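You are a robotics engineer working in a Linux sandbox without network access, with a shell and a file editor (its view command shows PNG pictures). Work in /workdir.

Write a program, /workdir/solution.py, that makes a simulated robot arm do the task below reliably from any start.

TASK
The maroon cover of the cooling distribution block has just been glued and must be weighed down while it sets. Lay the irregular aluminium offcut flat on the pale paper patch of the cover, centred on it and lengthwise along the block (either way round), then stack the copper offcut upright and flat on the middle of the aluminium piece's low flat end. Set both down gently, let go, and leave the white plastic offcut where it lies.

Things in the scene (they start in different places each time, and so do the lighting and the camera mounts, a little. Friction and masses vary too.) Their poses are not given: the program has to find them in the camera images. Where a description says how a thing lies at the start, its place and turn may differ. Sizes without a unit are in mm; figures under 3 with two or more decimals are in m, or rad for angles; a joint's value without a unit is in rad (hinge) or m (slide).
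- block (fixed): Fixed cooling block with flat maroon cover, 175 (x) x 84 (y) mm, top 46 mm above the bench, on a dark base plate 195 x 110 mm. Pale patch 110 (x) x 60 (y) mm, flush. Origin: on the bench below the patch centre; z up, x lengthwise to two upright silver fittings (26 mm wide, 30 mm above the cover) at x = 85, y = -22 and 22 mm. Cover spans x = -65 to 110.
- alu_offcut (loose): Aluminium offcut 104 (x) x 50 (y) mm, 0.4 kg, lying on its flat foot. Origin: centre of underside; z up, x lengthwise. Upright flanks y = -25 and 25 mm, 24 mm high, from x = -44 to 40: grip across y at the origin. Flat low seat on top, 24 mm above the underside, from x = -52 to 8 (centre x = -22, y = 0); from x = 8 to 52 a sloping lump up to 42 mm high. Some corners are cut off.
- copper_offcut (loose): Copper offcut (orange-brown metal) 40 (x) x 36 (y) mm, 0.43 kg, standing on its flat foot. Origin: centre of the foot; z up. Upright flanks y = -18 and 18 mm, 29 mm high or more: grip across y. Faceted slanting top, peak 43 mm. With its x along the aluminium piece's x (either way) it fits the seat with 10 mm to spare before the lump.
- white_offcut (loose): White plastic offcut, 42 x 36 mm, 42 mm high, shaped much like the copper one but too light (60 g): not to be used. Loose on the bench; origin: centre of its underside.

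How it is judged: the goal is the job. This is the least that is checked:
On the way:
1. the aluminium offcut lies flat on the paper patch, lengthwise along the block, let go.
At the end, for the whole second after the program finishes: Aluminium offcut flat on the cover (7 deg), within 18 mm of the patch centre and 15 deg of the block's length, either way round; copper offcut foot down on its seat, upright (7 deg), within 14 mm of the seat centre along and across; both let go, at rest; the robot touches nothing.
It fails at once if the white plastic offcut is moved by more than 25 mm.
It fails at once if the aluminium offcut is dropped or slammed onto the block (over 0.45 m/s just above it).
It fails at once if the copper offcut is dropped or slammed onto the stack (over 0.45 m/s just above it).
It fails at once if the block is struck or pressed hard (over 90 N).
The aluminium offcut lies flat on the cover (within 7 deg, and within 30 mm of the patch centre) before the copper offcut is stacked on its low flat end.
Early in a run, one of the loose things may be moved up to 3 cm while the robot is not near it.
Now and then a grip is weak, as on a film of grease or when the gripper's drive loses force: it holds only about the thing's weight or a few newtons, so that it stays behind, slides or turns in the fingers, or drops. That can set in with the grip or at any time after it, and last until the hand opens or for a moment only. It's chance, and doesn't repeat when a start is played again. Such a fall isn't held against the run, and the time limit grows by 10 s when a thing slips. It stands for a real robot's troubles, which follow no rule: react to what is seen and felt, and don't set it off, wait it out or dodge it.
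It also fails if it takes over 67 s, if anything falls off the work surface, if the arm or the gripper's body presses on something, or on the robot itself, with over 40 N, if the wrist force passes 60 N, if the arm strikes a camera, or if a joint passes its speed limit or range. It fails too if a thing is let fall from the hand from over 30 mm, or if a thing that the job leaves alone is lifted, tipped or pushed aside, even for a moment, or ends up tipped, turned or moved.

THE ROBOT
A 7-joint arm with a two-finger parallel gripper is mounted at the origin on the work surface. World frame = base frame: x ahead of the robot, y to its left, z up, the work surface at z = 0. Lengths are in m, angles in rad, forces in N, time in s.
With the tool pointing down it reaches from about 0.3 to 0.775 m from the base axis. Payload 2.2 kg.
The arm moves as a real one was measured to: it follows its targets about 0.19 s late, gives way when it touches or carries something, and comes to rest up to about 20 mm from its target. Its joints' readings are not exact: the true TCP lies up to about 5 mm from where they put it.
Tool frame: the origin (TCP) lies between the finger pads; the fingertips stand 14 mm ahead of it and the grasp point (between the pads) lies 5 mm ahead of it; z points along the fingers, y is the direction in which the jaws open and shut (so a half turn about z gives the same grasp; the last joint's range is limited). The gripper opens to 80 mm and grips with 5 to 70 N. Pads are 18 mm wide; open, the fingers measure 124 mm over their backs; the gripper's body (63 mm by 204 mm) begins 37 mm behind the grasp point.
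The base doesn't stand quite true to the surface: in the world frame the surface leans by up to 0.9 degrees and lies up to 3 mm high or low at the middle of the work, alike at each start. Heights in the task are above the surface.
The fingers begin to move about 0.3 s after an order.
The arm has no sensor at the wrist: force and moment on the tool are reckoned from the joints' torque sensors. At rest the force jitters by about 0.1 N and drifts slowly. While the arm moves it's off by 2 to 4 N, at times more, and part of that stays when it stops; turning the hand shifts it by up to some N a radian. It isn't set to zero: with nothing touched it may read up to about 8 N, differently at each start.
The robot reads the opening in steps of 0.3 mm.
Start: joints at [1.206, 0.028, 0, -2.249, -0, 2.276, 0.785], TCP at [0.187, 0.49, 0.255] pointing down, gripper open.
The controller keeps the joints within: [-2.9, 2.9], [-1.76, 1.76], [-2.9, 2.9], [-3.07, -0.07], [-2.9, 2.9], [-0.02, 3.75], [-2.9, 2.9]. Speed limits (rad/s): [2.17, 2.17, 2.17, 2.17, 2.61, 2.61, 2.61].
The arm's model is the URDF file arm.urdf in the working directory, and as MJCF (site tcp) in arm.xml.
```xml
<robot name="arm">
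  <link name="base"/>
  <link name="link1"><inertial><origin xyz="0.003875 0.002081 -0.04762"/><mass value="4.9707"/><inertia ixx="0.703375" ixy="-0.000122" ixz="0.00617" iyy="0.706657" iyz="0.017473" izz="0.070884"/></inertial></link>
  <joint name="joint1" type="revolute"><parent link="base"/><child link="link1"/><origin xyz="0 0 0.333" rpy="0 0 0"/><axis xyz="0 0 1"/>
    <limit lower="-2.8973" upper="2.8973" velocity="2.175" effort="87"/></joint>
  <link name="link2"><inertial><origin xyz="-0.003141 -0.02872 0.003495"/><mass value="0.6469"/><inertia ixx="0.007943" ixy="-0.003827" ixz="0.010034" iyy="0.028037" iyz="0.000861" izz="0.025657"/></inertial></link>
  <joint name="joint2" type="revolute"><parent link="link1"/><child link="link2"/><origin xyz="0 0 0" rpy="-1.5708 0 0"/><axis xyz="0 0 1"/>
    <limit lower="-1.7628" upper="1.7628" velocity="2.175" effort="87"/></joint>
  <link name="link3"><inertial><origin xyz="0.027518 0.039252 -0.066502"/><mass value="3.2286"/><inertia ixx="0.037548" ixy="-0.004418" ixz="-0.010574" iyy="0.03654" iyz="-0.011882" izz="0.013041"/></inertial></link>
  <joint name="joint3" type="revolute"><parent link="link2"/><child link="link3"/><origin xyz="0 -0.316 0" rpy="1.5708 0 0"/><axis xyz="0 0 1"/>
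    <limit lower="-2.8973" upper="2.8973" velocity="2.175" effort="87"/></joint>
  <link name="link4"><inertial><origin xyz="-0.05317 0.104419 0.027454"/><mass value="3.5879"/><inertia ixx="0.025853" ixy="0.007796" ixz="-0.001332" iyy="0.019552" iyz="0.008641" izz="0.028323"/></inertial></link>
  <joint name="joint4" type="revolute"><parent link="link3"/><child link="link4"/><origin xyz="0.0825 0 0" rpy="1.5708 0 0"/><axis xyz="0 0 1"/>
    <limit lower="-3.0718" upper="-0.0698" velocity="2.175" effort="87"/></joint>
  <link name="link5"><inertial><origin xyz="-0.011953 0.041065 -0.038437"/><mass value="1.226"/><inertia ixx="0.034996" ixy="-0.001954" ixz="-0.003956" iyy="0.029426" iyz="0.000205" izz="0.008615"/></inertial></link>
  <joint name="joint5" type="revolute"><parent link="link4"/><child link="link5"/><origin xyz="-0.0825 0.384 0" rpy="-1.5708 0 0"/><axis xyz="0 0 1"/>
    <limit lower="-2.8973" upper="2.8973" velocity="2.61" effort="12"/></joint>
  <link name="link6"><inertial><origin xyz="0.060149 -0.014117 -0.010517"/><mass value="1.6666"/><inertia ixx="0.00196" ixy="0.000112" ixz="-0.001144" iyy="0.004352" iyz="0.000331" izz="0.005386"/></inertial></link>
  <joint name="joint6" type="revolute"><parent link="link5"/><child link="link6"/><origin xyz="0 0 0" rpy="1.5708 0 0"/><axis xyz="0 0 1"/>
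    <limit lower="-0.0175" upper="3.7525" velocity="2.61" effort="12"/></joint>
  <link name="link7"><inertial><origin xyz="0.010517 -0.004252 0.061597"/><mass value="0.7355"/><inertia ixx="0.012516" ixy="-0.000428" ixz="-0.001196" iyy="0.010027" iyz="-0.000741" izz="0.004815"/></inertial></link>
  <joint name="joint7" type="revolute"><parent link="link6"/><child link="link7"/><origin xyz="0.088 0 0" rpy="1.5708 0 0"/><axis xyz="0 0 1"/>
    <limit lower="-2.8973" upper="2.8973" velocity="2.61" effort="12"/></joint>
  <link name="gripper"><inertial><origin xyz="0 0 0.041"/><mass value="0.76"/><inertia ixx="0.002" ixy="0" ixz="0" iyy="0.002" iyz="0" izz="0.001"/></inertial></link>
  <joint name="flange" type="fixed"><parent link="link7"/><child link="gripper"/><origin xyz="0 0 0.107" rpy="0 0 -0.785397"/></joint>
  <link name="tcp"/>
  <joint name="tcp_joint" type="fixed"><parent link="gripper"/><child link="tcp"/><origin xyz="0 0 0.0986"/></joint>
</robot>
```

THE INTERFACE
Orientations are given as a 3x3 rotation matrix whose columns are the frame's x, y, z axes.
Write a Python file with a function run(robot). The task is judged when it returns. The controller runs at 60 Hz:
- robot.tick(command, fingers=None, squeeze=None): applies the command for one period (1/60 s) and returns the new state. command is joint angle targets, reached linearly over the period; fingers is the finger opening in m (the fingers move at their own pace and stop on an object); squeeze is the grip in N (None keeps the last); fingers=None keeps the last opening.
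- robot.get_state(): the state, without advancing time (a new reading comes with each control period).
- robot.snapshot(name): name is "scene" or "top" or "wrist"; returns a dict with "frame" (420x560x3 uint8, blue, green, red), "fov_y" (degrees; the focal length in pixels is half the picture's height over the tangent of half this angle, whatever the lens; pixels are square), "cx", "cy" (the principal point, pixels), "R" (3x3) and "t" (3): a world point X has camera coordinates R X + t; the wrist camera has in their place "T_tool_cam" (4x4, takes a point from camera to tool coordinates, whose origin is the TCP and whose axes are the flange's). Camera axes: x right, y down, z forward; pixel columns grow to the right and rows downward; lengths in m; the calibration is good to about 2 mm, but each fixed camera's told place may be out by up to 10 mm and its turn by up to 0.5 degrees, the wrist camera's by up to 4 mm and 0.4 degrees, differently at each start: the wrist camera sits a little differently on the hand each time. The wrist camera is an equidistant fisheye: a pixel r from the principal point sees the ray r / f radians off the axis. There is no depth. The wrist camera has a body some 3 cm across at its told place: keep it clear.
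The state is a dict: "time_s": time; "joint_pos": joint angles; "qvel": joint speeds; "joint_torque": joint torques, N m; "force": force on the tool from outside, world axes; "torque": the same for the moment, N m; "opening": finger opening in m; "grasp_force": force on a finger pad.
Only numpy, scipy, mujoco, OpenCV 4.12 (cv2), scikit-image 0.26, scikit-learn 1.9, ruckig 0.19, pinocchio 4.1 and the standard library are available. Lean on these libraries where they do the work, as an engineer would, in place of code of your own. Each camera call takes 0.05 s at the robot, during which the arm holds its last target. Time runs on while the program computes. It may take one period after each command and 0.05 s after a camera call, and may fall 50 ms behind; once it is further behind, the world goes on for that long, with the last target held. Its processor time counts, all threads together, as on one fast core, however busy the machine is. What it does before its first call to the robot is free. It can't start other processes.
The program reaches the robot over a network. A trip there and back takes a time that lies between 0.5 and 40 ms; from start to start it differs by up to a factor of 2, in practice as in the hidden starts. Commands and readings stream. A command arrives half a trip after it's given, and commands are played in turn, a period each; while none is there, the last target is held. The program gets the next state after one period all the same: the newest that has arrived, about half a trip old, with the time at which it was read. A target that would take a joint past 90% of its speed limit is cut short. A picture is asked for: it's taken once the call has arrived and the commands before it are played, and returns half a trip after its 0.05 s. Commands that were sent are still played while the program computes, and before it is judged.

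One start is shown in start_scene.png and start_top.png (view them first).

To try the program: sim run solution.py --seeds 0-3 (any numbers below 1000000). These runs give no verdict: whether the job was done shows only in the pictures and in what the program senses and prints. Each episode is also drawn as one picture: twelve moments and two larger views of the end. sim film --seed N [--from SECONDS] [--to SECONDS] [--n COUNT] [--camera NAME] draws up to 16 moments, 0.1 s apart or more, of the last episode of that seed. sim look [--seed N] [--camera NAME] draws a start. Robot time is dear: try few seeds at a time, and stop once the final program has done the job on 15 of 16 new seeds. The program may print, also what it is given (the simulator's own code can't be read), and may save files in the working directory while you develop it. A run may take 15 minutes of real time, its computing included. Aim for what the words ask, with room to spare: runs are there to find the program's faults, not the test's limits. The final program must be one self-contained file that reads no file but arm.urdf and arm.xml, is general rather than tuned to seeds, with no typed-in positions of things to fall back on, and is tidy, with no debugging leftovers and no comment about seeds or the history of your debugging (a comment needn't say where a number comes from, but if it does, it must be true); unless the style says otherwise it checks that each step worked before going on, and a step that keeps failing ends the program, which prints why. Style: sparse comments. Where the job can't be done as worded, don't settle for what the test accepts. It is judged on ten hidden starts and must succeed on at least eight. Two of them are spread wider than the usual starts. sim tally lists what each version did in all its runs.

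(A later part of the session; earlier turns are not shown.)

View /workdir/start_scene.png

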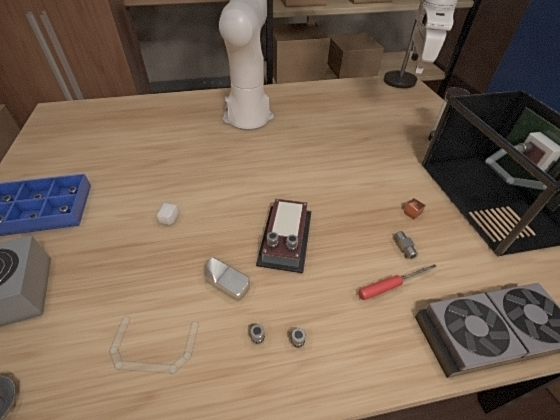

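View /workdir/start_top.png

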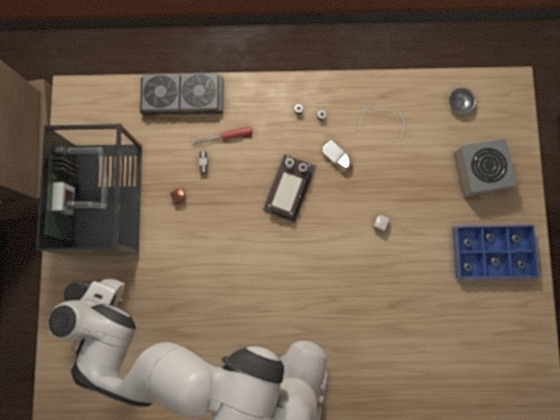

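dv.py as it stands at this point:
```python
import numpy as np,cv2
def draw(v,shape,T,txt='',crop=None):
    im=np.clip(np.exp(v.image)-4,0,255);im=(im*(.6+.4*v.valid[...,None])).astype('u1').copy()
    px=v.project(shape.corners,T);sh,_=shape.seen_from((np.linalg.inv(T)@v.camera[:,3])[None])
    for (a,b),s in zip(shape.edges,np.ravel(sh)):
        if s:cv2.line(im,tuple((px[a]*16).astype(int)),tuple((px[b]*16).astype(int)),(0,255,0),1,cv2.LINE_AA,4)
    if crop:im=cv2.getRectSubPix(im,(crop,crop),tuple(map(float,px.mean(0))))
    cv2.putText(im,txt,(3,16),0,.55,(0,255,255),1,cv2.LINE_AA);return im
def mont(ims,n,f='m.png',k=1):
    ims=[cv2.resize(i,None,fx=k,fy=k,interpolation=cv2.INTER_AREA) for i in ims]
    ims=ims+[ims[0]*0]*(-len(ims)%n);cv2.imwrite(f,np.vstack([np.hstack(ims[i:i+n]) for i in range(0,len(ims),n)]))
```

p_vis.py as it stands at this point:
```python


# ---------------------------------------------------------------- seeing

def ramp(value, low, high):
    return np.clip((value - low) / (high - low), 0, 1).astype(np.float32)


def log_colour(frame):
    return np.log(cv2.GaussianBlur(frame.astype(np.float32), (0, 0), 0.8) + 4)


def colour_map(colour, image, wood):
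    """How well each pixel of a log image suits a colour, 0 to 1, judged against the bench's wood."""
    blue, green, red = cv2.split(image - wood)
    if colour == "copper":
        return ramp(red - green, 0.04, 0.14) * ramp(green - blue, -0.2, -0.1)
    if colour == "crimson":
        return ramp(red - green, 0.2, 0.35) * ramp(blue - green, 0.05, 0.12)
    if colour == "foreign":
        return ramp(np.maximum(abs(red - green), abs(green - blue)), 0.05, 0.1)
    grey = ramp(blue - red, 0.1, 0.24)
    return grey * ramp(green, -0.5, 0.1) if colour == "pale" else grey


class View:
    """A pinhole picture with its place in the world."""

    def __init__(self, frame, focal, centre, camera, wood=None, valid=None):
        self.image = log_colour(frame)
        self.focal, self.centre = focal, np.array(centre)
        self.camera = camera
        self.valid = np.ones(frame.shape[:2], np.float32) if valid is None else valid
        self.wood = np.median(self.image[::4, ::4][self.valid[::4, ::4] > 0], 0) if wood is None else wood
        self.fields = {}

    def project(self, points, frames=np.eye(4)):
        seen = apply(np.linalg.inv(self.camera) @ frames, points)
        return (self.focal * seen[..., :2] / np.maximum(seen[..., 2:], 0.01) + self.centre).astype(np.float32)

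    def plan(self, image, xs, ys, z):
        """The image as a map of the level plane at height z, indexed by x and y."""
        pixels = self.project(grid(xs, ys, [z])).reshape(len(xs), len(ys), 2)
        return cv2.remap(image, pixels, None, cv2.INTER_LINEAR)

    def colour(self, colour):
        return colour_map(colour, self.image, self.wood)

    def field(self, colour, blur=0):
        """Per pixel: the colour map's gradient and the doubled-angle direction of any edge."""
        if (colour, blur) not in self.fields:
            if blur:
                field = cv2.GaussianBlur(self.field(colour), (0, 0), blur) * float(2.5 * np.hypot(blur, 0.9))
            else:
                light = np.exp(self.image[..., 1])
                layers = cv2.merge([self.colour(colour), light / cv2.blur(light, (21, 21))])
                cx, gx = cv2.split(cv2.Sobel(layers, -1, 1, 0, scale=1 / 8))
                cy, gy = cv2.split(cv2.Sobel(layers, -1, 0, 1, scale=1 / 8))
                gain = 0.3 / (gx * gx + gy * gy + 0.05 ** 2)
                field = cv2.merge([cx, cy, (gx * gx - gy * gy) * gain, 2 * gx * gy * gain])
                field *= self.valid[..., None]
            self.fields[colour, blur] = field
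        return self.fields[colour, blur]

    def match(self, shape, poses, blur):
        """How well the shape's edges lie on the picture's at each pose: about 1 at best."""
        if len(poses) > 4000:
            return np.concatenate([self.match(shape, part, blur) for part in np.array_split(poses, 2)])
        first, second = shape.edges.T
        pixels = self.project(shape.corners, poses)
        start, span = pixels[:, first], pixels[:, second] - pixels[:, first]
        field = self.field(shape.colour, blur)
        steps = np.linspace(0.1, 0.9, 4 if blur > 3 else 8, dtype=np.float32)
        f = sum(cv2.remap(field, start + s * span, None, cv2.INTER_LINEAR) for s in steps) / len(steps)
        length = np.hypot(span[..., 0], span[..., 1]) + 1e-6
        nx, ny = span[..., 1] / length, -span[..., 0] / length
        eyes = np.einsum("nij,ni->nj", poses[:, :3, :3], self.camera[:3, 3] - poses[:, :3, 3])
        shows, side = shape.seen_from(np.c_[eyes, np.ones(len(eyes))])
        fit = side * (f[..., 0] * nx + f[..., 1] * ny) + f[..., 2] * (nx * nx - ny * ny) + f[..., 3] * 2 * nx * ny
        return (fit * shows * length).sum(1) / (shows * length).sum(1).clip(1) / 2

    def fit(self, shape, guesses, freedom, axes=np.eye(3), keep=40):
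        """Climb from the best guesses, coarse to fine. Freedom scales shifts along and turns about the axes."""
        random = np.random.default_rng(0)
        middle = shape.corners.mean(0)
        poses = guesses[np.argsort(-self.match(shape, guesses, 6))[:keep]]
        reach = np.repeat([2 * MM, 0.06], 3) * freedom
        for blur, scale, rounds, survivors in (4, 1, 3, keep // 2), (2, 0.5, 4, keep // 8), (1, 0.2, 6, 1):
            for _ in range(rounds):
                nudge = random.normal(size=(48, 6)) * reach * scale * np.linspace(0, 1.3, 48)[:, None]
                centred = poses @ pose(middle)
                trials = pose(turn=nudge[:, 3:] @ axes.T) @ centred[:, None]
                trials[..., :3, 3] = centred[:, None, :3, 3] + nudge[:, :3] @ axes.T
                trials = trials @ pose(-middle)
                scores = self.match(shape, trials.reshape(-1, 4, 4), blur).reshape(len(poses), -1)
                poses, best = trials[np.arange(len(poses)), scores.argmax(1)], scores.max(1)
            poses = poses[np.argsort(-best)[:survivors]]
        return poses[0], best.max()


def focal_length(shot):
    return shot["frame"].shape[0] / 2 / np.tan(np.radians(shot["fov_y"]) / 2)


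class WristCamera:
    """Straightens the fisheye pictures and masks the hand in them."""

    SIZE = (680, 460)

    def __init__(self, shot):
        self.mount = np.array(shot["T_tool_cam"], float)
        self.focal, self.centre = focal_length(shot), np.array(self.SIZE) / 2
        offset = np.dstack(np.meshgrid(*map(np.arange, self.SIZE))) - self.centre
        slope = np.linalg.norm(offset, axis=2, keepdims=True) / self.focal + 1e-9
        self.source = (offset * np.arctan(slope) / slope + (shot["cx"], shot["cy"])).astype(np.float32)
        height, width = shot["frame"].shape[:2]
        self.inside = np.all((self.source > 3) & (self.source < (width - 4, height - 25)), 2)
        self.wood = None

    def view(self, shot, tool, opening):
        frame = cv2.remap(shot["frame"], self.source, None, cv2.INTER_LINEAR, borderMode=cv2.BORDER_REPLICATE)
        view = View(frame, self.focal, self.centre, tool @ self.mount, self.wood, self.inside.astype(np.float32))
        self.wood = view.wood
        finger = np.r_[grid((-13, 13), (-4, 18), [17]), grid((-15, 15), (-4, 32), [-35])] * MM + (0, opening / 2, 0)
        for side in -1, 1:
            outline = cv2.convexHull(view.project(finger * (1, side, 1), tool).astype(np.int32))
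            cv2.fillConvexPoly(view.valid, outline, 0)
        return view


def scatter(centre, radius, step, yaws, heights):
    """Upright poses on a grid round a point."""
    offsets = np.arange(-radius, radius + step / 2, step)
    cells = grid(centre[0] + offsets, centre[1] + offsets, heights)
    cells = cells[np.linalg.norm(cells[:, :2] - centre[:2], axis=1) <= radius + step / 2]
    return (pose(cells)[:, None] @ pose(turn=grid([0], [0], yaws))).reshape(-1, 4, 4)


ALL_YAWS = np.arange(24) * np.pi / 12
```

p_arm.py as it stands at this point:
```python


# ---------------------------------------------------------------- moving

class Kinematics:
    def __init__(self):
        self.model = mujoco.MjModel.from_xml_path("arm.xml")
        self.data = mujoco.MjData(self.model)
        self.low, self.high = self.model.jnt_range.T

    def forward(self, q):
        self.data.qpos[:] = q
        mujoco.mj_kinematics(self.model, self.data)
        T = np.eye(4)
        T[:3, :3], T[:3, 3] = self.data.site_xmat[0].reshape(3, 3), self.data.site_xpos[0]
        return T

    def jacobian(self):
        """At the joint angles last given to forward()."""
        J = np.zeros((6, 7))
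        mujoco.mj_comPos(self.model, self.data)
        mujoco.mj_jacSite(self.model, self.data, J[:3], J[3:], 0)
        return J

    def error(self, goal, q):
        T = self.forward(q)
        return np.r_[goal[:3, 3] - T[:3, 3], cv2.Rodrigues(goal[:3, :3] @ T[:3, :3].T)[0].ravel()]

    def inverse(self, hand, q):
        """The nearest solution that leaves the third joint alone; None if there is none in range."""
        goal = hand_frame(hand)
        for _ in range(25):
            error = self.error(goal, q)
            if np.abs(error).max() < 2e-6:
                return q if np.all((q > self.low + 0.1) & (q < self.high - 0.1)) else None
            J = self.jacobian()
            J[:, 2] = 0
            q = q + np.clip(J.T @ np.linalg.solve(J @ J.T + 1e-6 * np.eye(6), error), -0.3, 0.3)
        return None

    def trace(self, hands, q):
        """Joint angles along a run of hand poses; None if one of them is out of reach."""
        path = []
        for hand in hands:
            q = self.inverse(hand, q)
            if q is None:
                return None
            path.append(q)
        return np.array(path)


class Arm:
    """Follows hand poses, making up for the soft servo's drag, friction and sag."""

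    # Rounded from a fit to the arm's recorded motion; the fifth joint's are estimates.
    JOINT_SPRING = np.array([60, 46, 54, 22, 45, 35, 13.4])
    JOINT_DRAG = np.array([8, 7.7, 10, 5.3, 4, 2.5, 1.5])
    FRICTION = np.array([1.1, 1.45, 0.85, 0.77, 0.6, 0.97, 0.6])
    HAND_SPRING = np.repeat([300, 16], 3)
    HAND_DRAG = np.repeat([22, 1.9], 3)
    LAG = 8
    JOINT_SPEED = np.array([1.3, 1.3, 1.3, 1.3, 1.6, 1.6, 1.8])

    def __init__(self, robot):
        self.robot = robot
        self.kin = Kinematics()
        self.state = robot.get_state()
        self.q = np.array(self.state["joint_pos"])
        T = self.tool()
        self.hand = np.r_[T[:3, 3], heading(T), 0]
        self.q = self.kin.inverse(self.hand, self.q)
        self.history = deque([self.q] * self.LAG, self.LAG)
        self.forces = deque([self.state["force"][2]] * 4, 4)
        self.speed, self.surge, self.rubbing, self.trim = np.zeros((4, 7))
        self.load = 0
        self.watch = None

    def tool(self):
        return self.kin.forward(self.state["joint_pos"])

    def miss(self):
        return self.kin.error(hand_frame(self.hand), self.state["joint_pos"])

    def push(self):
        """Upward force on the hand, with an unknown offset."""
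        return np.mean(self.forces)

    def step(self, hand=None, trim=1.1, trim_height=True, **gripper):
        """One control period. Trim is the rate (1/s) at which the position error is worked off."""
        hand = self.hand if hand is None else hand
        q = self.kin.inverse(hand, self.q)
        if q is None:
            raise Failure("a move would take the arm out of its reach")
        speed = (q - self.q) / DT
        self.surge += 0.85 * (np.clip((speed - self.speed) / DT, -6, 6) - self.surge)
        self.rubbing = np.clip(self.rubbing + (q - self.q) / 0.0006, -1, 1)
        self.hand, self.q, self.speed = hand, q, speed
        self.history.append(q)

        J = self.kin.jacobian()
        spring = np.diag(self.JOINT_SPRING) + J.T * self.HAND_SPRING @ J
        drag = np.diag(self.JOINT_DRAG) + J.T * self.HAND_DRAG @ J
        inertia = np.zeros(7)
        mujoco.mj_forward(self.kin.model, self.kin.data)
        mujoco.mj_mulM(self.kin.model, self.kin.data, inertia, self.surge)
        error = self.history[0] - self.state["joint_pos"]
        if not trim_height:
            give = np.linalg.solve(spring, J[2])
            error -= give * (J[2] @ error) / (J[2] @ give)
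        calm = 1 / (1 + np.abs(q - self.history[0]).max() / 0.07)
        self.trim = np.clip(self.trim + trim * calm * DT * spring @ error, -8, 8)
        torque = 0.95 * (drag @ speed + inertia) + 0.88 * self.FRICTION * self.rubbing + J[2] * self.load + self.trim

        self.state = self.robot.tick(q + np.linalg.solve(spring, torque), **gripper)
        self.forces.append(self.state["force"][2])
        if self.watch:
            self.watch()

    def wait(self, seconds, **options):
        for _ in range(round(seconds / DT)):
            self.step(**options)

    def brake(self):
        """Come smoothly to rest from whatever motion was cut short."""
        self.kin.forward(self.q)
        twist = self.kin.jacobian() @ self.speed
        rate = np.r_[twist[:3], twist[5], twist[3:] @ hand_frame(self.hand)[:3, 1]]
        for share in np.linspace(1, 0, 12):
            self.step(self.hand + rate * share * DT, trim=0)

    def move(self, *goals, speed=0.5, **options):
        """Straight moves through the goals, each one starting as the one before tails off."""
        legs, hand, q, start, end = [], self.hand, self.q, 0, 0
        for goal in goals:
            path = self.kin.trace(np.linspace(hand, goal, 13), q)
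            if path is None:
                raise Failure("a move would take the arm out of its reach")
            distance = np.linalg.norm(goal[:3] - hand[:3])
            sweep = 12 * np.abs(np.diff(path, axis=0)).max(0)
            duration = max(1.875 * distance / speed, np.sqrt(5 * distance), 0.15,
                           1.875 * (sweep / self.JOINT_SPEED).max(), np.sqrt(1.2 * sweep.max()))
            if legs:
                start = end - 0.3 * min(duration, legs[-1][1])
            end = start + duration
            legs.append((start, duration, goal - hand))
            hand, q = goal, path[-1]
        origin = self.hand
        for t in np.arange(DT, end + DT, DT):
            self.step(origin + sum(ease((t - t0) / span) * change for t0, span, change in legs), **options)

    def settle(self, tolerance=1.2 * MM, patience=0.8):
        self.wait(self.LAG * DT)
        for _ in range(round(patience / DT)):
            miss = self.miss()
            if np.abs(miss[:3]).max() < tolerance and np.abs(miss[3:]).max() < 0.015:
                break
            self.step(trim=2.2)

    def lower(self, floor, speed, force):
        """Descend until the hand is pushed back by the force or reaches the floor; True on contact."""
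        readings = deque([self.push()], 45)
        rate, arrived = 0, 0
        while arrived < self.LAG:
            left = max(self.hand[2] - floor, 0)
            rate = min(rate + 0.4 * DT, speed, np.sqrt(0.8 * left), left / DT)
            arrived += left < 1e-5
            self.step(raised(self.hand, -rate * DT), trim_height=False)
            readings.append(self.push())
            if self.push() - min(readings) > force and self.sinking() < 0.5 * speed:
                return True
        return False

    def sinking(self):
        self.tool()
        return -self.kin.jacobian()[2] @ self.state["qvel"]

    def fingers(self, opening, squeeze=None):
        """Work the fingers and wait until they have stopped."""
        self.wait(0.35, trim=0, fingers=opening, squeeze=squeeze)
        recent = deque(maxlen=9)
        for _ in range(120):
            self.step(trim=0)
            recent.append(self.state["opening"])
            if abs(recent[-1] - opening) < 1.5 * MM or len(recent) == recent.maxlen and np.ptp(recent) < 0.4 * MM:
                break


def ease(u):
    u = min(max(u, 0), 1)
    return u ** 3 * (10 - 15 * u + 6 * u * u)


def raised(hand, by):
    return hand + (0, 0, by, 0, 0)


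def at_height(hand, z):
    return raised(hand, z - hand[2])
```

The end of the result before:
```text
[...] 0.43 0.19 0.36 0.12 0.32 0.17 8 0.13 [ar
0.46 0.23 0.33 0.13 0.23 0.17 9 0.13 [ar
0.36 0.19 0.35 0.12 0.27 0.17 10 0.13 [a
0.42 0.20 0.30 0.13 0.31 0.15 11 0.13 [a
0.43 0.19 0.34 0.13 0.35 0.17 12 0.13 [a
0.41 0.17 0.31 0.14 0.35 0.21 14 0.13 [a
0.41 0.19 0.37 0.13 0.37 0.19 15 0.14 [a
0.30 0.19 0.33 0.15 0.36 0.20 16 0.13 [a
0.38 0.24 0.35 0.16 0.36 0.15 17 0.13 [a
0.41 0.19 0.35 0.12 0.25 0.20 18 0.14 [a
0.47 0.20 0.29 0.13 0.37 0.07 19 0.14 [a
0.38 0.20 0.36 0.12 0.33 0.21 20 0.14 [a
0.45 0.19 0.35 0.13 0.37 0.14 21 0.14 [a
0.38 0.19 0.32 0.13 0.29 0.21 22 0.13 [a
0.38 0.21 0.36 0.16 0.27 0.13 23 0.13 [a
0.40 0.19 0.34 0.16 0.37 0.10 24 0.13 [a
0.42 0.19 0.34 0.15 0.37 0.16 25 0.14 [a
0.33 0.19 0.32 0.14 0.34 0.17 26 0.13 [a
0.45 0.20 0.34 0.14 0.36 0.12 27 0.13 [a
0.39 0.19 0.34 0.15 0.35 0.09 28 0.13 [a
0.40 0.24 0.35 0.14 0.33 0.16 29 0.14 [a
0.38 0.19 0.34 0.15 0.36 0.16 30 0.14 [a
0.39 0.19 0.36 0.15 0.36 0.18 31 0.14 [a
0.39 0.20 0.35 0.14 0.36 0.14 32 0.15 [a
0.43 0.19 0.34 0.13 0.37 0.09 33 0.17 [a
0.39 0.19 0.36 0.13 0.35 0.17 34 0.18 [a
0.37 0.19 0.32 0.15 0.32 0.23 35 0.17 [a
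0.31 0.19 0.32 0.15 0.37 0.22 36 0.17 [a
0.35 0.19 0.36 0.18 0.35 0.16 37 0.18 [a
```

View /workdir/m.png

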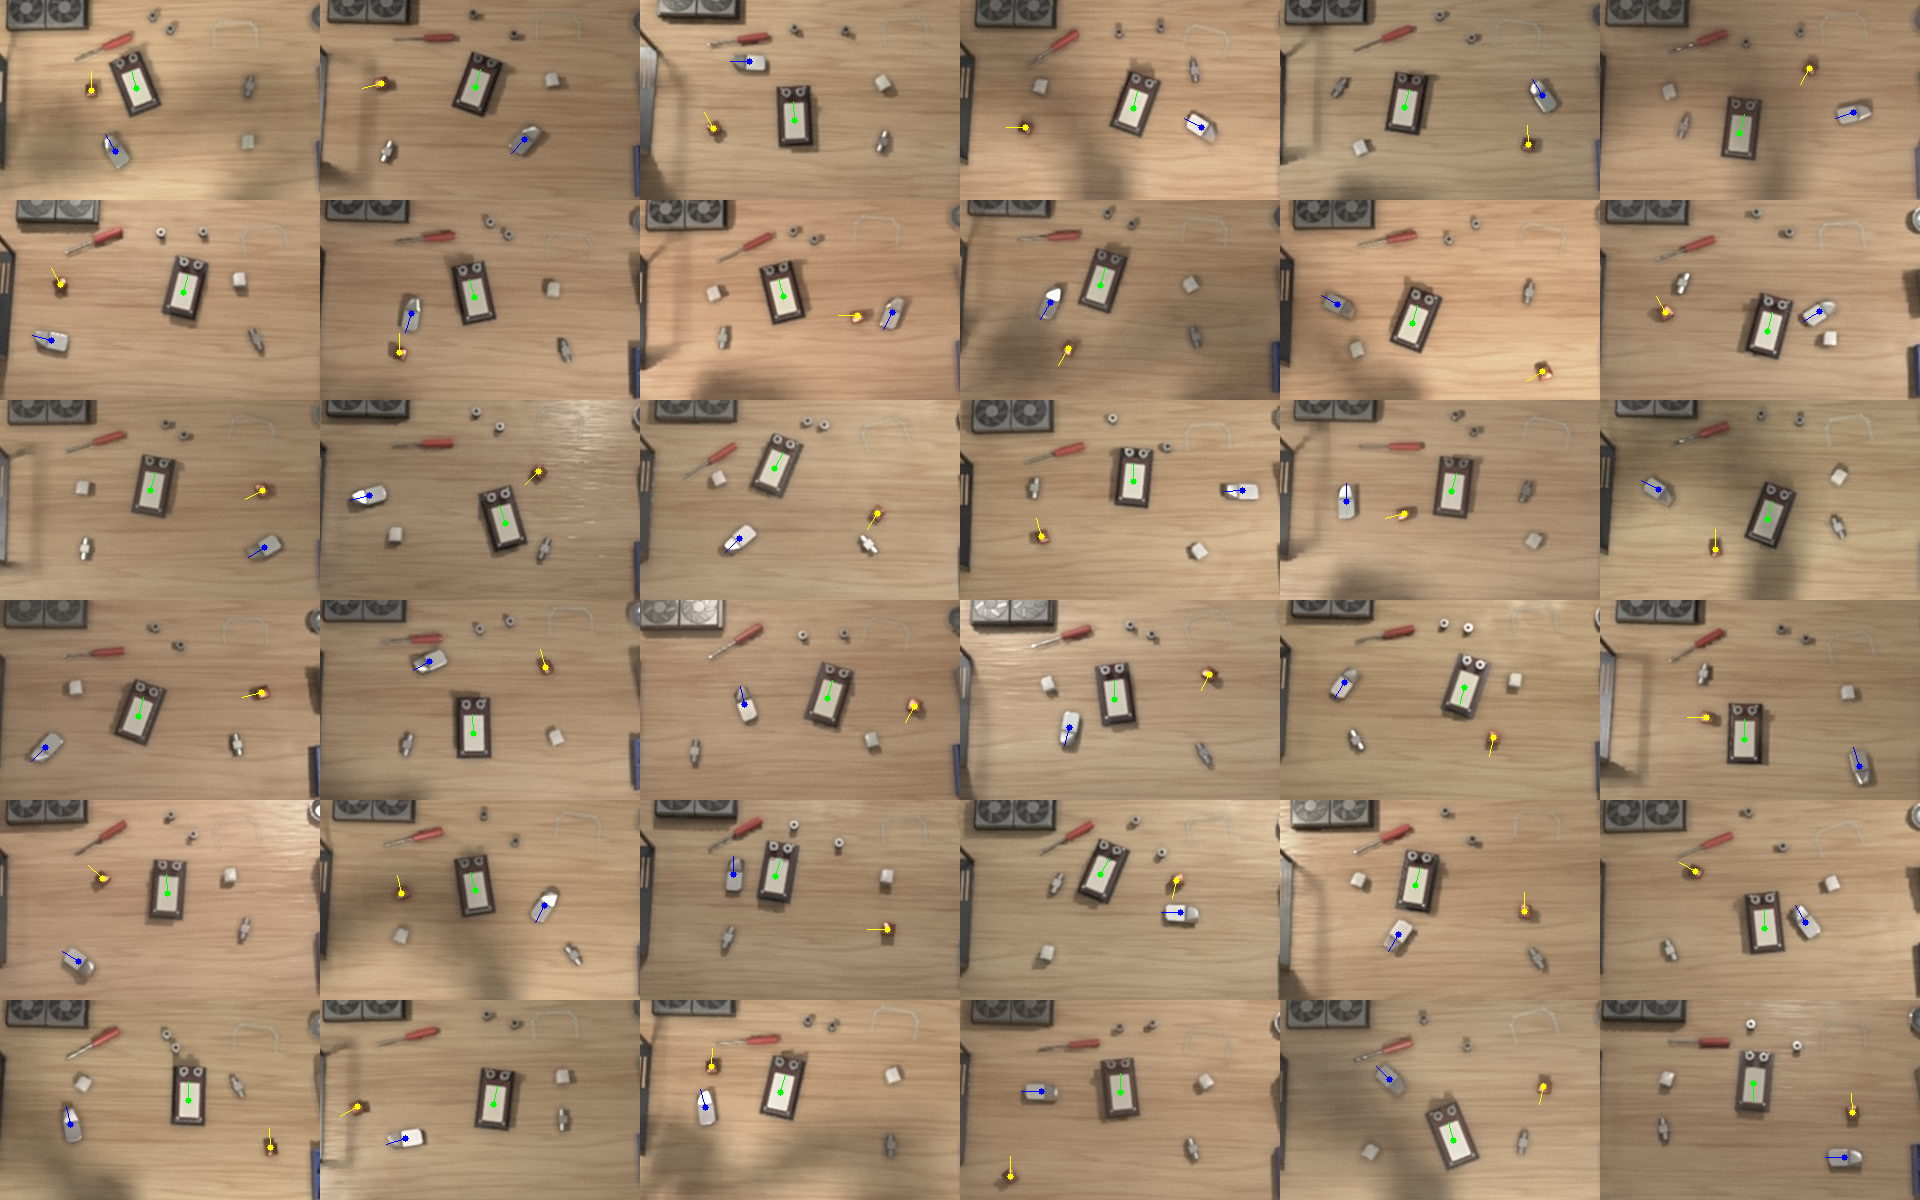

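```bash
cd /workdir; cat > p_job.py <<'E'


# ---------------------------------------------------------------- room for the hand

COVER_TOP = 46 * MM
SEAT = np.array([-22, 0, 24]) * MM
RING = np.array([(np.cos(a), np.sin(a), 0) for a in ALL_YAWS[::2]])
FITTINGS = np.array([(85, -22, 0), (85, 22, 0)])
FITTING_RIMS = ((FITTINGS[:, None] + 10.5 * RING).reshape(-1, 3) + (0, 0, 76)) * MM
BLOCK_POINTS = MM * np.r_[
    grid(np.linspace(-65, 110, 26), np.linspace(-42, 42, 13), [46]),
    grid(np.linspace(-75, 120, 28), (-55, 55), [10]), grid((-75, 120), np.linspace(-55, 55, 16), [10]),
    (FITTINGS[:, None, None] + 13 * RING[:, None] + grid([0], [0], (56, 66, 76))).reshape(-1, 3)]
ALU_POINTS = np.r_[grid(np.linspace(-52, 52, 14), np.linspace(-25, 25, 7), [24]) * MM, ALU.corners,
                   grid((30, 40, 50), (-15, 0, 12), [42]) * MM]
CLUTTER_TOP = 43 * MM


def clearance(hand, opening, points):
    """Least distance from the hand to the points, and from its body and camera to the bench."""
    jaw = opening / 2 / MM
    boxes = MM * np.array([((-10, jaw, -4), (10, jaw + 15, 14)), ((-11, jaw, -32), (11, jaw + 22, -4)),
                           ((-32, -102, -100), (32, 102, -32)), ((59, -22, -100), (99, 22, -60)),
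                           ((-55, -55, -260), (55, 55, -100))])
    frame = hand_frame(hand)
    local = apply(np.linalg.inv(frame), points)
    local[:, 1] = abs(local[:, 1])
    centres, halves = boxes.mean(1), (boxes[:, 1] - boxes[:, 0]) / 2
    gaps = abs(local[np.linalg.norm(local, axis=1) < 0.2, None] - centres) - halves
    distances = np.linalg.norm(gaps.clip(0), axis=2) + gaps.max(2).clip(None, 0)
    lowest = apply(frame, centres[2:])[:, 2] - halves[2:] @ abs(frame[2, :3])
    return distances.min(initial=lowest.min())


def crowding(room):
    return 3 * max(0, 8 - room / MM)


def near_outline(outline, points, margin):
    """Which points lie, seen from above, within the margin of the outline's hull."""
    sides = ConvexHull(outline[:, :2]).equations
    return (points[..., :2] @ sides[:, :2].T + sides[:, 2]).max(-1) < margin


def wrist_yaw(position, yaw):
    """The yaw, in whole turns nearest to the middle of the last joint's range, and how far off it is."""
    middle = np.arctan2(position[1], position[0]) + np.pi / 4
    return middle + wrap(yaw - middle), abs(wrap(yaw - middle))


# ---------------------------------------------------------------- the job

SQUEEZE = 60
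WEIGHT = 4
PAD_AHEAD = 5 * MM
FULL_OPENING = 80 * MM
GOOD_MATCH = 0.33
LEVEL = (1, 1, 1, 0, 0, 1)
GRIP_POINT = {ALU: np.array([2, 0, 15]) * MM, COPPER: np.array([0, 0, 17]) * MM}
COPPER_ON_SIDE = [pose((0, 0, half * MM), np.multiply(axis, np.pi / 2)) @ pose((0, 0, -18 * MM))
                  for axis, half in (((1, 0, 0), 18), ((-1, 0, 0), 18), ((0, 1, 0), 20), ((0, -1, 0), 20))]


def centre_of(shape, T):
    return apply(T, GRIP_POINT[shape][None])[0]


class Grip:
    """A way to hold a thing: across which of its axes, how far from its grip point, how far open."""

    def __init__(self, shape, axis, sign, shift, rise, pitch, gap):
        self.shape, self.axis, self.sign = shape, axis, sign
        self.shift, self.rise, self.pitch = shift * MM, rise * MM, pitch
        self.width = np.ptp(shape.corners[:, axis])
        self.opening = self.width + 2 * gap * MM
        self.cost = 6 * (axis == 0) + 0.5 * abs(shift) + rise + 20 * abs(pitch) + 0.2 * (13 - gap) ** 2

    def hand(self, T):
        jaw = self.sign * T[:3, self.axis]
        point = centre_of(self.shape, T)
        yaw, _ = wrist_yaw(point, np.arctan2(jaw[0], -jaw[1]))
        hand = np.r_[point + (self.shift * np.cos(yaw), self.shift * np.sin(yaw), self.rise), yaw, self.pitch]
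        hand[:3] -= PAD_AHEAD * hand_frame(hand)[:3, 2]
        return hand

    def squared(self, held):
        """A pose in the hand once the jaws have centred and turned the thing."""
        centre = centre_of(self.shape, held)
        turn = np.cross(self.sign * held[:3, self.axis], (0, 1, 0))
        return pose(centre * (1, 0, 1), turn) @ pose(-centre) @ held


class Job:
    def __init__(self, robot):
        self.robot = robot
        self.survey = Survey(robot.snapshot("top"))
        self.camera = WristCamera(robot.snapshot("wrist"))
        self.arm = Arm(robot)
        self.home = self.arm.hand
        self.block = None
        self.known = {}
        self.handled = set()

    def say(self, text):
        print(f"{self.arm.state['time_s']:5.1f} s  {text}")

    # Looking

    def look(self):
        self.arm.wait(0.25)
        shot = self.robot.snapshot("wrist")
        self.arm.state = self.robot.get_state()
        return self.camera.view(shot, self.arm.tool(), self.arm.state["opening"])

    def travel(self, goal, **gripper):
        """Move the empty hand, keeping above the stack on a long way."""
        here = self.arm.hand
        far = np.linalg.norm(goal[:2] - here[:2]) > 0.05 or abs(goal[3] - here[3]) > 0.5
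        self.arm.move(*([at_height(here, 0.15)] if far and here[2] < 0.125 else []), goal, **gripper)

    def look_at(self, point, height, yaw, setback=0.02):
        """Look down on a point, with the hand turned to the yaw or its opposite."""
        bearing = np.arctan2(point[1], point[0])
        yaw = bearing + 0.3 + wrap(yaw - bearing - 0.3, np.pi)
        position = point[:2] - setback * np.array([np.cos(yaw), np.sin(yaw)])
        position *= np.clip(np.linalg.norm(position), 0.31, 0.74) / np.linalg.norm(position)
        self.travel(np.r_[position, height, yaw, 0], fingers=FULL_OPENING)
        return self.look()

    def by_way_of_home(self):
        """A waypoint between the start pose and the work, close in to pass tall things."""
        bearing = 0.6 * np.arctan2(self.home[1], self.home[0])
        return np.r_[0.44 * np.cos(bearing), 0.44 * np.sin(bearing), self.home[2:]]

    def find_block(self):
        """Two looks with the hand turned differently give both the block and the camera's true place."""
        self.arm.move(self.by_way_of_home())
        for rough in self.survey.blocks():
            point = rough[:3, 3]
            bearing = np.arctan2(point[1], point[0])
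            views, fits, turns = [], [], []
            for yaw in bearing + 1.2, bearing - 0.5:
                view = self.look_at(point, 0.19, yaw, setback=0.04)
                T, score = view.fit(PATCH, scatter(point, 0.05, 5 * MM, ALL_YAWS[:12], [0]), LEVEL)
                if score < 0.45:
                    break
                point = T[:3, 3]
                views.append(view)
                fits.append(T)
                turns.append(self.arm.tool()[:2, :2])
            else:
                offset = np.linalg.solve(turns[0] - turns[1], fits[1][:2, 3] - fits[0][:2, 3]).clip(-7 * MM, 7 * MM)
                self.camera.mount[:2, 3] += offset
                ends = T, T @ pose(turn=(0, 0, np.pi))
                self.block = max(ends, key=lambda end: sum(
                    view.sample(view.colour("grey"), apply(end, FITTING_RIMS)[None]).mean() for view in views))
                self.block[:2, 3] += turns[1] @ offset
                return
        raise Failure("the block was not found")

    def support(self, shape, points):
        """Height of what a thing would rest on at these points."""
        height = np.where(on_cover(self.block, points), self.block[2, 3] + COVER_TOP, 0)
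        if shape is COPPER and ALU in self.known:
            alu = self.known[ALU]
            height = np.where(near_outline(apply(alu, ALU.corners), points, 0), alu[2, 3] + SEAT[2], height)
        return height

    def search(self, shape, view, point, radius):
        """The thing's pose near a point, or None. Once handled it may lean or lie on its side."""
        guesses = scatter(point, radius, 5 * MM if radius < 0.07 else 7 * MM, ALL_YAWS, [0])
        guesses[:, 2, 3] = self.support(shape, guesses[:, :3, 3])
        T, score = view.fit(shape, guesses, LEVEL)
        if shape in self.handled:
            if shape is COPPER:
                guesses = scatter(T[:3, 3], 6 * MM, 3 * MM, ALL_YAWS, self.support(shape, T[None, :3, 3]))
                lying, rival = view.fit(shape, np.concatenate([guesses @ side for side in COPPER_ON_SIDE]), LEVEL)
                if rival > 1.05 * score:
                    T, score = lying, rival
            leans = pose(turn=grid(np.linspace(-0.6, 0.6, 7), np.linspace(-0.6, 0.6, 7), (0, )))
            middle = pose(shape.corners.mean(0))
            guesses = (T @ middle)[None].repeat(len(leans), 0)
            guesses[:, :3, :3] = leans[:, :3, :3] @ T[:3, :3]
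            leaning, rival = view.fit(shape, guesses @ np.linalg.inv(middle), (1, 1, 2, 1, 1, 1), keep=24)
            if rival > 1.2 * score:
                T, score = leaning, rival
        return T if score > GOOD_MATCH else None

    def sightings(self, shape):
        """Places to look for a thing, likeliest first, as (rough pose, how far off it may be)."""
        if shape in self.known:
            last = self.known[shape]
            view = self.look_at(last[:3, 3], 0.22, self.arm.hand[3])
            T = self.search(shape, view, last[:3, 3], 0.14)
            if T is not None:
                yield T, 0.025
        else:
            for T in self.survey.offcuts(shape, self.block):
                yield T, 0.06
        self.arm.move(at_height(self.arm.hand, self.home[2]), self.by_way_of_home(), self.home)
        self.survey = Survey(self.robot.snapshot("top"))
        self.arm.move(self.by_way_of_home())
        for T in self.survey.offcuts(shape, self.block) + [self.block]:
            yield T, 0.06

    def find(self, shape):
        for rough, radius in self.sightings(shape):
            point = centre_of(shape, rough)
            height = 0.14 + 0.7 * self.support(shape, point[None])[0]
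            view = self.look_at(point, height, heading(rough) if shape is ALU else self.arm.hand[3])
            T = self.search(shape, view, point, radius)
            if T is not None:
                self.known[shape] = T
                return view
        raise Failure(f"the {shape.name} was not found")

    # Planning

    def goal(self, shape):
        return self.block @ pose((0, 0, COVER_TOP)) if shape is ALU else self.known[ALU] @ pose(SEAT)

    def in_place(self, shape):
        off = np.linalg.inv(self.goal(shape)) @ self.known[shape]
        turned = abs(wrap(heading(off), np.pi)) if shape is ALU else 0
        return (np.linalg.norm(off[:2, 3]) < 8 * MM and abs(off[2, 3]) < 12 * MM
                and turned < np.radians(7) and tilt(off) < np.radians(6))

    def fixtures(self, shape):
        points = apply(self.block, BLOCK_POINTS)
        return np.r_[points, apply(self.known[ALU], ALU_POINTS)] if shape is COPPER else points

    def neighbours(self, shape, view):
        """Points of whatever else stands near the thing: it shows in maps at two heights."""
        T = self.known[shape]
        span = np.arange(-0.12, 0.12, 3 * MM)
        xs, ys = T[0, 3] + span, T[1, 3] + span
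        solid = np.max([view.colour(name) for name in ("grey", "copper", "crimson")], 0) * view.valid
        taken = np.minimum(view.plan(solid, xs, ys, 15 * MM), view.plan(solid, xs, ys, 30 * MM)) > 0.6
        taken = cv2.morphologyEx(taken.astype(np.uint8), cv2.MORPH_OPEN, np.ones((3, 3)))
        cells = grid(xs, ys, [0])[taken.ravel() > 0]
        cells = cells[~near_outline(apply(T, ALU_POINTS if shape is ALU else shape.corners), cells, 6 * MM)
                      & ~on_cover(self.block, cells, 22 * MM)]
        return np.r_[cells + (0, 0, 20 * MM), cells + (0, 0, 40 * MM)]

    def reachable(self, hand):
        lifted = raised(hand, 0.1)
        run = np.r_[np.linspace(self.arm.hand, lifted, 6), np.linspace(lifted, raised(hand, -0.02), 3)]
        return self.arm.kin.trace(run, self.arm.q) is not None

    def plan_release(self, grip, held, start):
        """The cheaper of the two hand poses that stand the held thing on its goal, with its cost."""
        goal, fixtures = self.goal(grip.shape), self.fixtures(grip.shape)
        best = np.inf, None
        for half_turns in 0, 1:
            yaw, twist = wrist_yaw(goal[:3, 3], heading(goal) + half_turns * np.pi)
            hand = np.r_[0, 0, 0, yaw, np.arctan2(held[0, 2], -held[2, 2])]
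            hand[:3] = goal[:3, 3] - (hand_frame(hand) @ held)[:3, 3]
            room = clearance(hand, grip.opening, fixtures)
            cost = abs(yaw - start[3]) + twist + crowding(room + 4 * MM)
            if cost < best[0] and room > -3 * MM and self.reachable(hand):
                best = cost, hand
        return best

    def plan_grip(self, shape, obstacles):
        T = self.known[shape]
        axes = [axis for axis in ((1,) if shape is ALU else (1, 0)) if abs(T[2, axis]) < 0.5]
        shifts = (0, -6, 6, -12, 12, -18, 18) if shape is ALU else (0, -4, 4)
        pitches = (0, -0.3, 0.3, -0.6, 0.6) if tilt(T) < 1 else (-0.6, 0.6, -0.75, 0.75, -0.9, 0.9)
        grips = [Grip(shape, *choice) for choice in product(axes, (1, -1), shifts, (0, 3), pitches, (13, 9, 6, 4))]
        best, chosen = np.inf, None
        for grip in sorted(grips, key=lambda grip: grip.cost):
            if grip.cost >= best:
                break
            hand = grip.hand(T)
            room = clearance(hand, grip.opening, obstacles)
            cost = grip.cost + crowding(room) + abs(hand[3] - self.arm.hand[3])
            if room > 0 and cost < best and (grip.rise or not grip.pitch) and self.reachable(hand):
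                cost += self.plan_release(grip, grip.squared(np.linalg.inv(hand_frame(hand)) @ T), hand)[0] / 2
                if cost < best:
                    best, chosen = cost, grip
        if chosen is None:
            raise Failure(f"there is no safe way to grip the {shape.name} as it lies")
        return chosen

    # Handling

    def pick(self, shape, view):
        """Close the fingers on the thing; returns the grip and the thing's pose in the hand."""
        arm = self.arm
        grip = self.plan_grip(shape, np.r_[self.fixtures(shape), self.neighbours(shape, view)])
        T = self.known[shape]
        hand = grip.hand(T)
        above = raised(hand, 0.065)
        turning = np.abs(above - arm.hand)[3:].max() > 0.9
        arm.move(*([at_height(above, arm.hand[2])] if turning else []), above, fingers=grip.opening)
        if not grip.pitch:
            again, score = self.look().fit(shape, T[None].repeat(8, 0), LEVEL, keep=8)
            if score < GOOD_MATCH or np.linalg.norm(again[:2, 3] - T[:2, 3]) > 8 * MM:
                raise Retry("is not where it was seen")
            T = self.known[shape] = again
            hand = grip.hand(T)
        arm.move(raised(hand, 0.045))
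        arm.settle(2 * MM)
        if arm.lower(hand[2], 0.06, 8):
            blocked = arm.tool()[2, 3] - hand[2] > 6 * MM
            arm.move(above if blocked else at_height(hand, arm.tool()[2, 3] + 2 * MM))
            if blocked:
                raise Retry("could not be reached: the hand touched something")
        arm.settle(1.5 * MM, 0.5)
        held = grip.squared(np.linalg.inv(arm.tool()) @ T)
        self.handled.add(shape)
        arm.fingers(0, SQUEEZE)
        if abs(arm.state["opening"] - grip.width) > 5.5 * MM or arm.state["grasp_force"] < SQUEEZE / 3:
            self.let_go(grip)
            raise Retry("was not gripped properly")
        grip.width = arm.state["opening"]
        return grip, held

    def carry(self, grip, held):
        """Lift the thing over what lies on the way and bring it above its goal."""
        arm, shape = self.arm, grip.shape
        _, release = self.plan_release(grip, held, arm.hand)
        if release is None:
            self.let_go(grip)
            raise Retry("cannot be set down as it is held")
        fixtures = self.fixtures(shape)
        lane = np.r_[arm.hand[:3] + 0.07 * RING, release[:3] + 0.07 * RING]
        top = fixtures[near_outline(lane, fixtures, 0), 2].max(initial=CLUTTER_TOP)
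        hanging = max(hand[2] - apply(hand_frame(hand) @ held, np.r_[shape.corners, shape.corners * (1, 1, 0)])[:, 2].min()
                      for hand in np.linspace(arm.hand, release, 5))
        height = top + hanging + 20 * MM
        arm.load = WEIGHT
        arm.move(at_height(arm.hand, height), at_height(release, height), speed=0.35)

    def check_hold(self, grip, held):
        """The thing's pose in the hand as the camera sees it, since it may have slid or turned."""
        view, tool = self.look(), self.arm.tool()
        slips = grid(np.linspace(-15, 15, 7) * MM, np.linspace(-3, 18, 8) * MM, np.linspace(-0.9, 0.9, 19))
        pad = pose((0, 0, PAD_AHEAD))
        guesses = tool @ pad @ pose(slips[:, :2] @ np.eye(3)[[0, 2]], slips[:, 2:] * (0, 1, 0)) @ np.linalg.inv(pad) @ held
        freedom = np.array([1, 0.5, 1, 0, 1, 0.1])
        _, score = view.fit(grip.shape, (tool @ held)[None].repeat(8, 0), freedom * (0.3, 1, 0.5, 1, 0.1, 1), tool[:3, :3], 8)
        slipped, rival = view.fit(grip.shape, guesses, freedom, tool[:3, :3])
        if rival > max(1.25 * score, 0.2):
            self.say(f"the {grip.shape.name} has shifted in the fingers")
            return np.linalg.inv(tool) @ slipped
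        return held

    def set_down(self, grip, held):
        arm = self.arm
        _, release = self.plan_release(grip, self.check_hold(grip, held), arm.hand)
        if release is None:
            _, release = self.plan_release(grip, held, arm.hand)
        if np.abs(at_height(release, arm.hand[2]) - arm.hand).max() > 5 * MM:
            arm.move(at_height(release, max(arm.hand[2], release[2] + 0.03)))
        arm.move(raised(release, 12 * MM), speed=0.15)
        arm.settle()
        if not arm.lower(release[2] - 25 * MM, 0.025, WEIGHT + 2):
            raise Failure(f"nothing was felt under the {grip.shape.name}, so it was not let go")
        arm.watch, arm.load = None, 0
        arm.move(at_height(arm.hand, arm.tool()[2, 3] - MM), speed=0.04, trim=0)
        self.known[grip.shape] = arm.tool() @ held
        self.let_go(grip)

    def let_go(self, grip):
        self.arm.watch, self.arm.load = None, 0
        self.arm.fingers(grip.opening)
        self.arm.move(raised(self.arm.hand, 0.085))

    def transfer(self, shape, view):
        arm = self.arm
        grip, held = self.pick(shape, view)

        def still_held():
            if arm.state["opening"] < grip.width - 6 * MM:
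                arm.watch, arm.load = None, 0
                self.known[shape] = arm.tool() @ held
                arm.brake(fingers=grip.opening)
                self.let_go(grip)
                raise Retry("slipped from the fingers")
        arm.watch = still_held
        self.carry(grip, held)
        self.set_down(grip, held)

    def inspect(self, shape, view):
        """Look for the thing where it was left; True if it is there."""
        T = self.search(shape, view, centre_of(shape, self.known[shape]), 0.02)
        if T is not None:
            self.known[shape] = T
        return T is not None

    def put(self, shape):
        view = self.find(shape)
        for _ in range(4):
            if self.in_place(shape):
                break
            try:
                self.transfer(shape, view)
                view = self.look()
                if not self.inspect(shape, view):
                    raise Retry("is not where it was set down")
            except Retry as trouble:
                self.say(f"the {shape.name} {trouble}")
                view = self.find(shape)
        if not self.in_place(shape):
            raise Failure(f"the {shape.name} could not be put in place")
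        off = (np.linalg.inv(self.goal(shape)) @ self.known[shape])[:3, 3] / MM
        self.say(f"the {shape.name} is in place, {off[0]:+.1f} mm along and {off[1]:+.1f} mm across")
        return view

    def run(self):
        self.find_block()
        self.put(ALU)
        self.put(COPPER)


def run(robot):
    try:
        Job(robot).run()
    except Failure as failure:
        print(f"stopped: {failure}")
E
python3 - <<'E'
s=open('p_vis.py').read()
s=s.replace("""        pixels = self.project(grid(xs, ys, [z])).reshape(len(xs), len(ys), 2)
        return cv2.remap(image, pixels, None, cv2.INTER_LINEAR)
""","""        return self.sample(image, grid(xs, ys, [z]).reshape(len(xs), len(ys), 3))
""").replace("    def plan(","""    def sample(self, image, points):
        return cv2.remap(image, self.project(points), None, cv2.INTER_LINEAR)

    def plan(""")
open('p_vis.py','w').write(s)
s=open('p_arm.py').read()
s=s.replace("def brake(self)","def brake(self, **gripper)").replace("share * DT, trim=0)","share * DT, trim=0, **gripper)").replace("share","fraction")
open('p_arm.py','w').write(s)
E
cat > p_dbg.py <<'E'

import pickle,traceback
np.set_printoptions(precision=1,suppress=True,linewidth=160)
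_L=dict(fits=[],shots=[],ticks=[]);_J=[]
_fit=View.fit
def _f(s,shape,g,fr,*a,**k):
    T,sc=_fit(s,shape,g,fr,*a,**k);import sys
    who=sys._getframe(1).f_code.co_name
    _L['fits'].append((len(_L['shots'])-1,shape.name,T.copy(),sc,who));print('   fit',len(_L['shots'])-1,who,shape.name[:3],T[:3,3]*1e3,'yaw %.1f tilt %.1f  %.2f'%(np.degrees(heading(T)),np.degrees(tilt(T)),sc));return T,sc
View.fit=_f
_view=WristCamera.view
def _v(s,shot,tool,op):
    v=_view(s,shot,tool,op);_L['shots'].append((shot,tool,op,s.mount.copy(),s.wood));return v
WristCamera.view=_v
_step=Arm.step
def _s(s,*a,**k):
    try:_step(s,*a,**k)
    finally:_L['ticks'].append((s.hand.copy(),s.state,s.trim.copy()))
Arm.step=_s
def _wrap(n):
    o=getattr(Arm,n)
    def w(s,*a,**k):
        r=o(s,*a,**k);print('%5.1f'%s.state['time_s'],n,r,'z %.1f'%(s.tool()[2,3]*1e3),'miss',s.miss()*1e3,'open %.1f gf %.1f'%(s.state['opening']*1e3,s.state['grasp_force']),s.state['force']);return r
    setattr(Arm,n,w)
for n in('settle','lower','fingers'):_wrap(n)
_pg=Job.plan_grip
def _p(s,shape,ob):
    import time;t=time.process_time();g=_pg(s,shape,ob);print('   grip',g.axis,g.shift,g.rise,g.pitch,round(g.opening,3),'room %.1f'%(1e3*clearance(g.hand(s.known[shape]),g.opening,ob)),'cpu %.2f'%(time.process_time()-t),'mount',s.camera.mount[:3,3]*1e3);return g
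Job.plan_grip=_p
_run=run
def run(robot):
    try:_run(robot)
    except Exception:traceback.print_exc();print(traceback.format_exc())
    finally:
        key='%d'%(_L['shots'][0][0]['frame'].astype(int).sum()%100000);print('log',key);pickle.dump(_L,open(f'd/r_{key}.pkl','wb'))
E
cat > mk.sh <<'E'
cat p_head.py p_vis.py p_sur.py p_arm.py p_job.py > solution.py; cat solution.py p_dbg.py > dev.py
E
cat > sh.py <<'E'
import sys,pickle
from solution import *;from dv import *
SH={s.name:s for s in(PATCH,ALU,COPPER)}
def load(k):
    L=pickle.load(open(f'd/r_{k}.pkl','rb'));cam=WristCamera(L['shots'][0][0]);V=[]
    for shot,tool,op,m,w in L['shots']:
        cam.mount,cam.wood=m,w;V.append(cam.view(shot,tool,op))
    return L,V
if __name__=='__main__':
    ims=[]
    for k in sys.argv[1:]:
        L,V=load(k)
        for i,v in enumerate(V):
            f=[x for x in L['fits'] if x[0]==i]
            if f:f=f[0];ims.append(draw(v,SH[f[1]],f[2],f'{k} {i} {f[4]} {f[3]:.2f}'))
    n=3 if len(ims)<13 else 5;mont(ims,n,k=.9 if n==3 else .55)
E
sh mk.sh; sim run dev.py --seeds 1
```

```text
seed 1: ran (29.96 s, 1.08 s of it while the program computed)
  peaks (forces smoothed over 0.04 s; joint_speed as a share of its limit): {'wrist_N': 6.3, 'joint_speed': 0.7}
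  printed:
       fit 0 find_block pap [623.   63.1   4. ] yaw 20.5 tilt 0.0  0.86
       fit 1 find_block pap [624.3  67.1   4.1] yaw 20.7 tilt 0.0  0.85
       fit 2 search alu [413.3 116.6  -4.5] yaw 33.5 tilt 0.0  0.50
       grip 1 0.0 0.0 0 0.076 room 47.5 cpu 0.01 mount [ 80.6   4.5 -79.5]
       fit 3 pick alu [411.7 117.1  -3.7] yaw 33.5 tilt 0.0  0.41
      8.4 settle None z 60.6 miss [-0.3  1.   0.8  0.2  0.4 -2.9] open 76.2 gf 0.0 [-1.8 -4.5  0. ]
      9.4 lower False z 15.2 miss [-0.7  0.2  1.1 -0.2  1.3 -4.2] open 76.2 gf 0.0 [-2.  -3.9 -1. ]
      9.5 settle None z 14.9 miss [-0.5  0.2  1.5 -0.1  1.1 -4.2] open 76.2 gf 0.0 [-1.9 -4.  -0.3]
     10.3 fingers None z 14.8 miss [-0.4 -0.   1.5 -0.3  1.1 -3.6] open 49.6 gf 60.0 [-2.2 -4.3  0.4]
       fit 4 check_hold alu [626.6  62.4  72.9] yaw 21.3 tilt 0.2  0.08
       fit 4 check_hold alu [650.1  70.7  48.8] yaw 20.4 tilt 29.1  0.17
     13.3 settle None z 80.0 miss [-0.7  1.2  0.7  0.1 -1.8  2.1] open 49.6 gf 60.0 [-2.9 -4.5 -4.5]
     14.3 lower True z 61.5 miss [ 0.5  0.4 -4.8 -1.1  1.6  1.1] open 49.6 gf 60.0 [-2.3 -3.6 -3.4]
     15.1 fingers None z 61.4 miss [ 0.6  0.3 -0.9 -1.2  1.8  1. ] open 74.9 gf 0.0 [-2.4 -3.6 -1.1]
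       fit 5 search alu [625.7  62.1  42.3] yaw 21.7 tilt 0.0  0.39
       fit 5 search alu [629.6  64.1  48.6] yaw 21.9 tilt 3.0  0.41
     16.1 s  the aluminium offcut is in place, -0.6 mm along and -2.3 mm across
       fit 6 search cop [620.7 212.6  -2.1] yaw -178.3 tilt 0.0  0.59
       grip 0 0.0 0.0 0 0.066 room 40.7 cpu 0.03 mount [ 80.6   4.5 -79.5]
       fit 7 pick cop [622.1 213.3   1.7] yaw -179.6 tilt 0.0  0.73
     20.2 settle None z 67.5 miss [ 0.7 -0.3  1.2 -1.4 -1.7 -8.9] open 66.0 gf 0.0 [ 1.2 -3.  -1.3]
     21.2 lower False z 22.9 miss [ 0.  -0.6  0.8 -2.2 -0.1 -2.6] open 66.0 gf 0.0 [ 1.9 -3.9 -1.6]
     21.3 settle None z 22.8 miss [-0.1 -0.6  0.9 -2.2  0.1 -2.1] open 66.0 gf 0.0 [ 1.9 -3.9 -0.8]
     22.1 fingers None z 22.5 miss [-0.1 -0.6  1.3 -2.2  0.1 -1.3] open 39.8 gf 59.8 [ 1.3 -4.2 -0.5]
       fit 8 check_hold cop [605.3  52.4 108.4] yaw 111.3 tilt 0.2  0.15
       fit 8 check_hold cop [611.4  53.2  90.3] yaw 111.0 tilt 56.2  0.22
     24.0 s  the copper offcut has shifted in the fingers
     25.4 settle None z 99.2 miss [-0.   1.3  0.2  1.7  0.8 10.6] open 39.8 gf 59.8 [-2.  -3.7 -4.6]
     26.3 lower True z 90.9 miss [ -2.    0.5 -11.8   0.7   6.4   9.8] open 39.8 gf 59.7 [-3.2 -4.2  1.6]
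     27.4 fingers None z 90.8 miss [-2.4 -0.  -1.   0.1  8.1  9.1] open 64.8 gf 0.0 [-1.8 -4.2 -2. ]
       fit 9 search cop [608.5  51.6  68.8] yaw 111.0 tilt 0.0  0.49
       fit 9 search cop [625.7  57.4  87.9] yaw 106.2 tilt 90.0  0.44
       fit 9 search cop [606.6  51.4  69.9] yaw 111.6 tilt 6.8  0.51
     28.5 s  the copper offcut is in place, +2.2 mm along and -3.4 mm across
    log 93676
seed 1 drawn, picture: /workdir/pics/film_4_1.png
1 run
```

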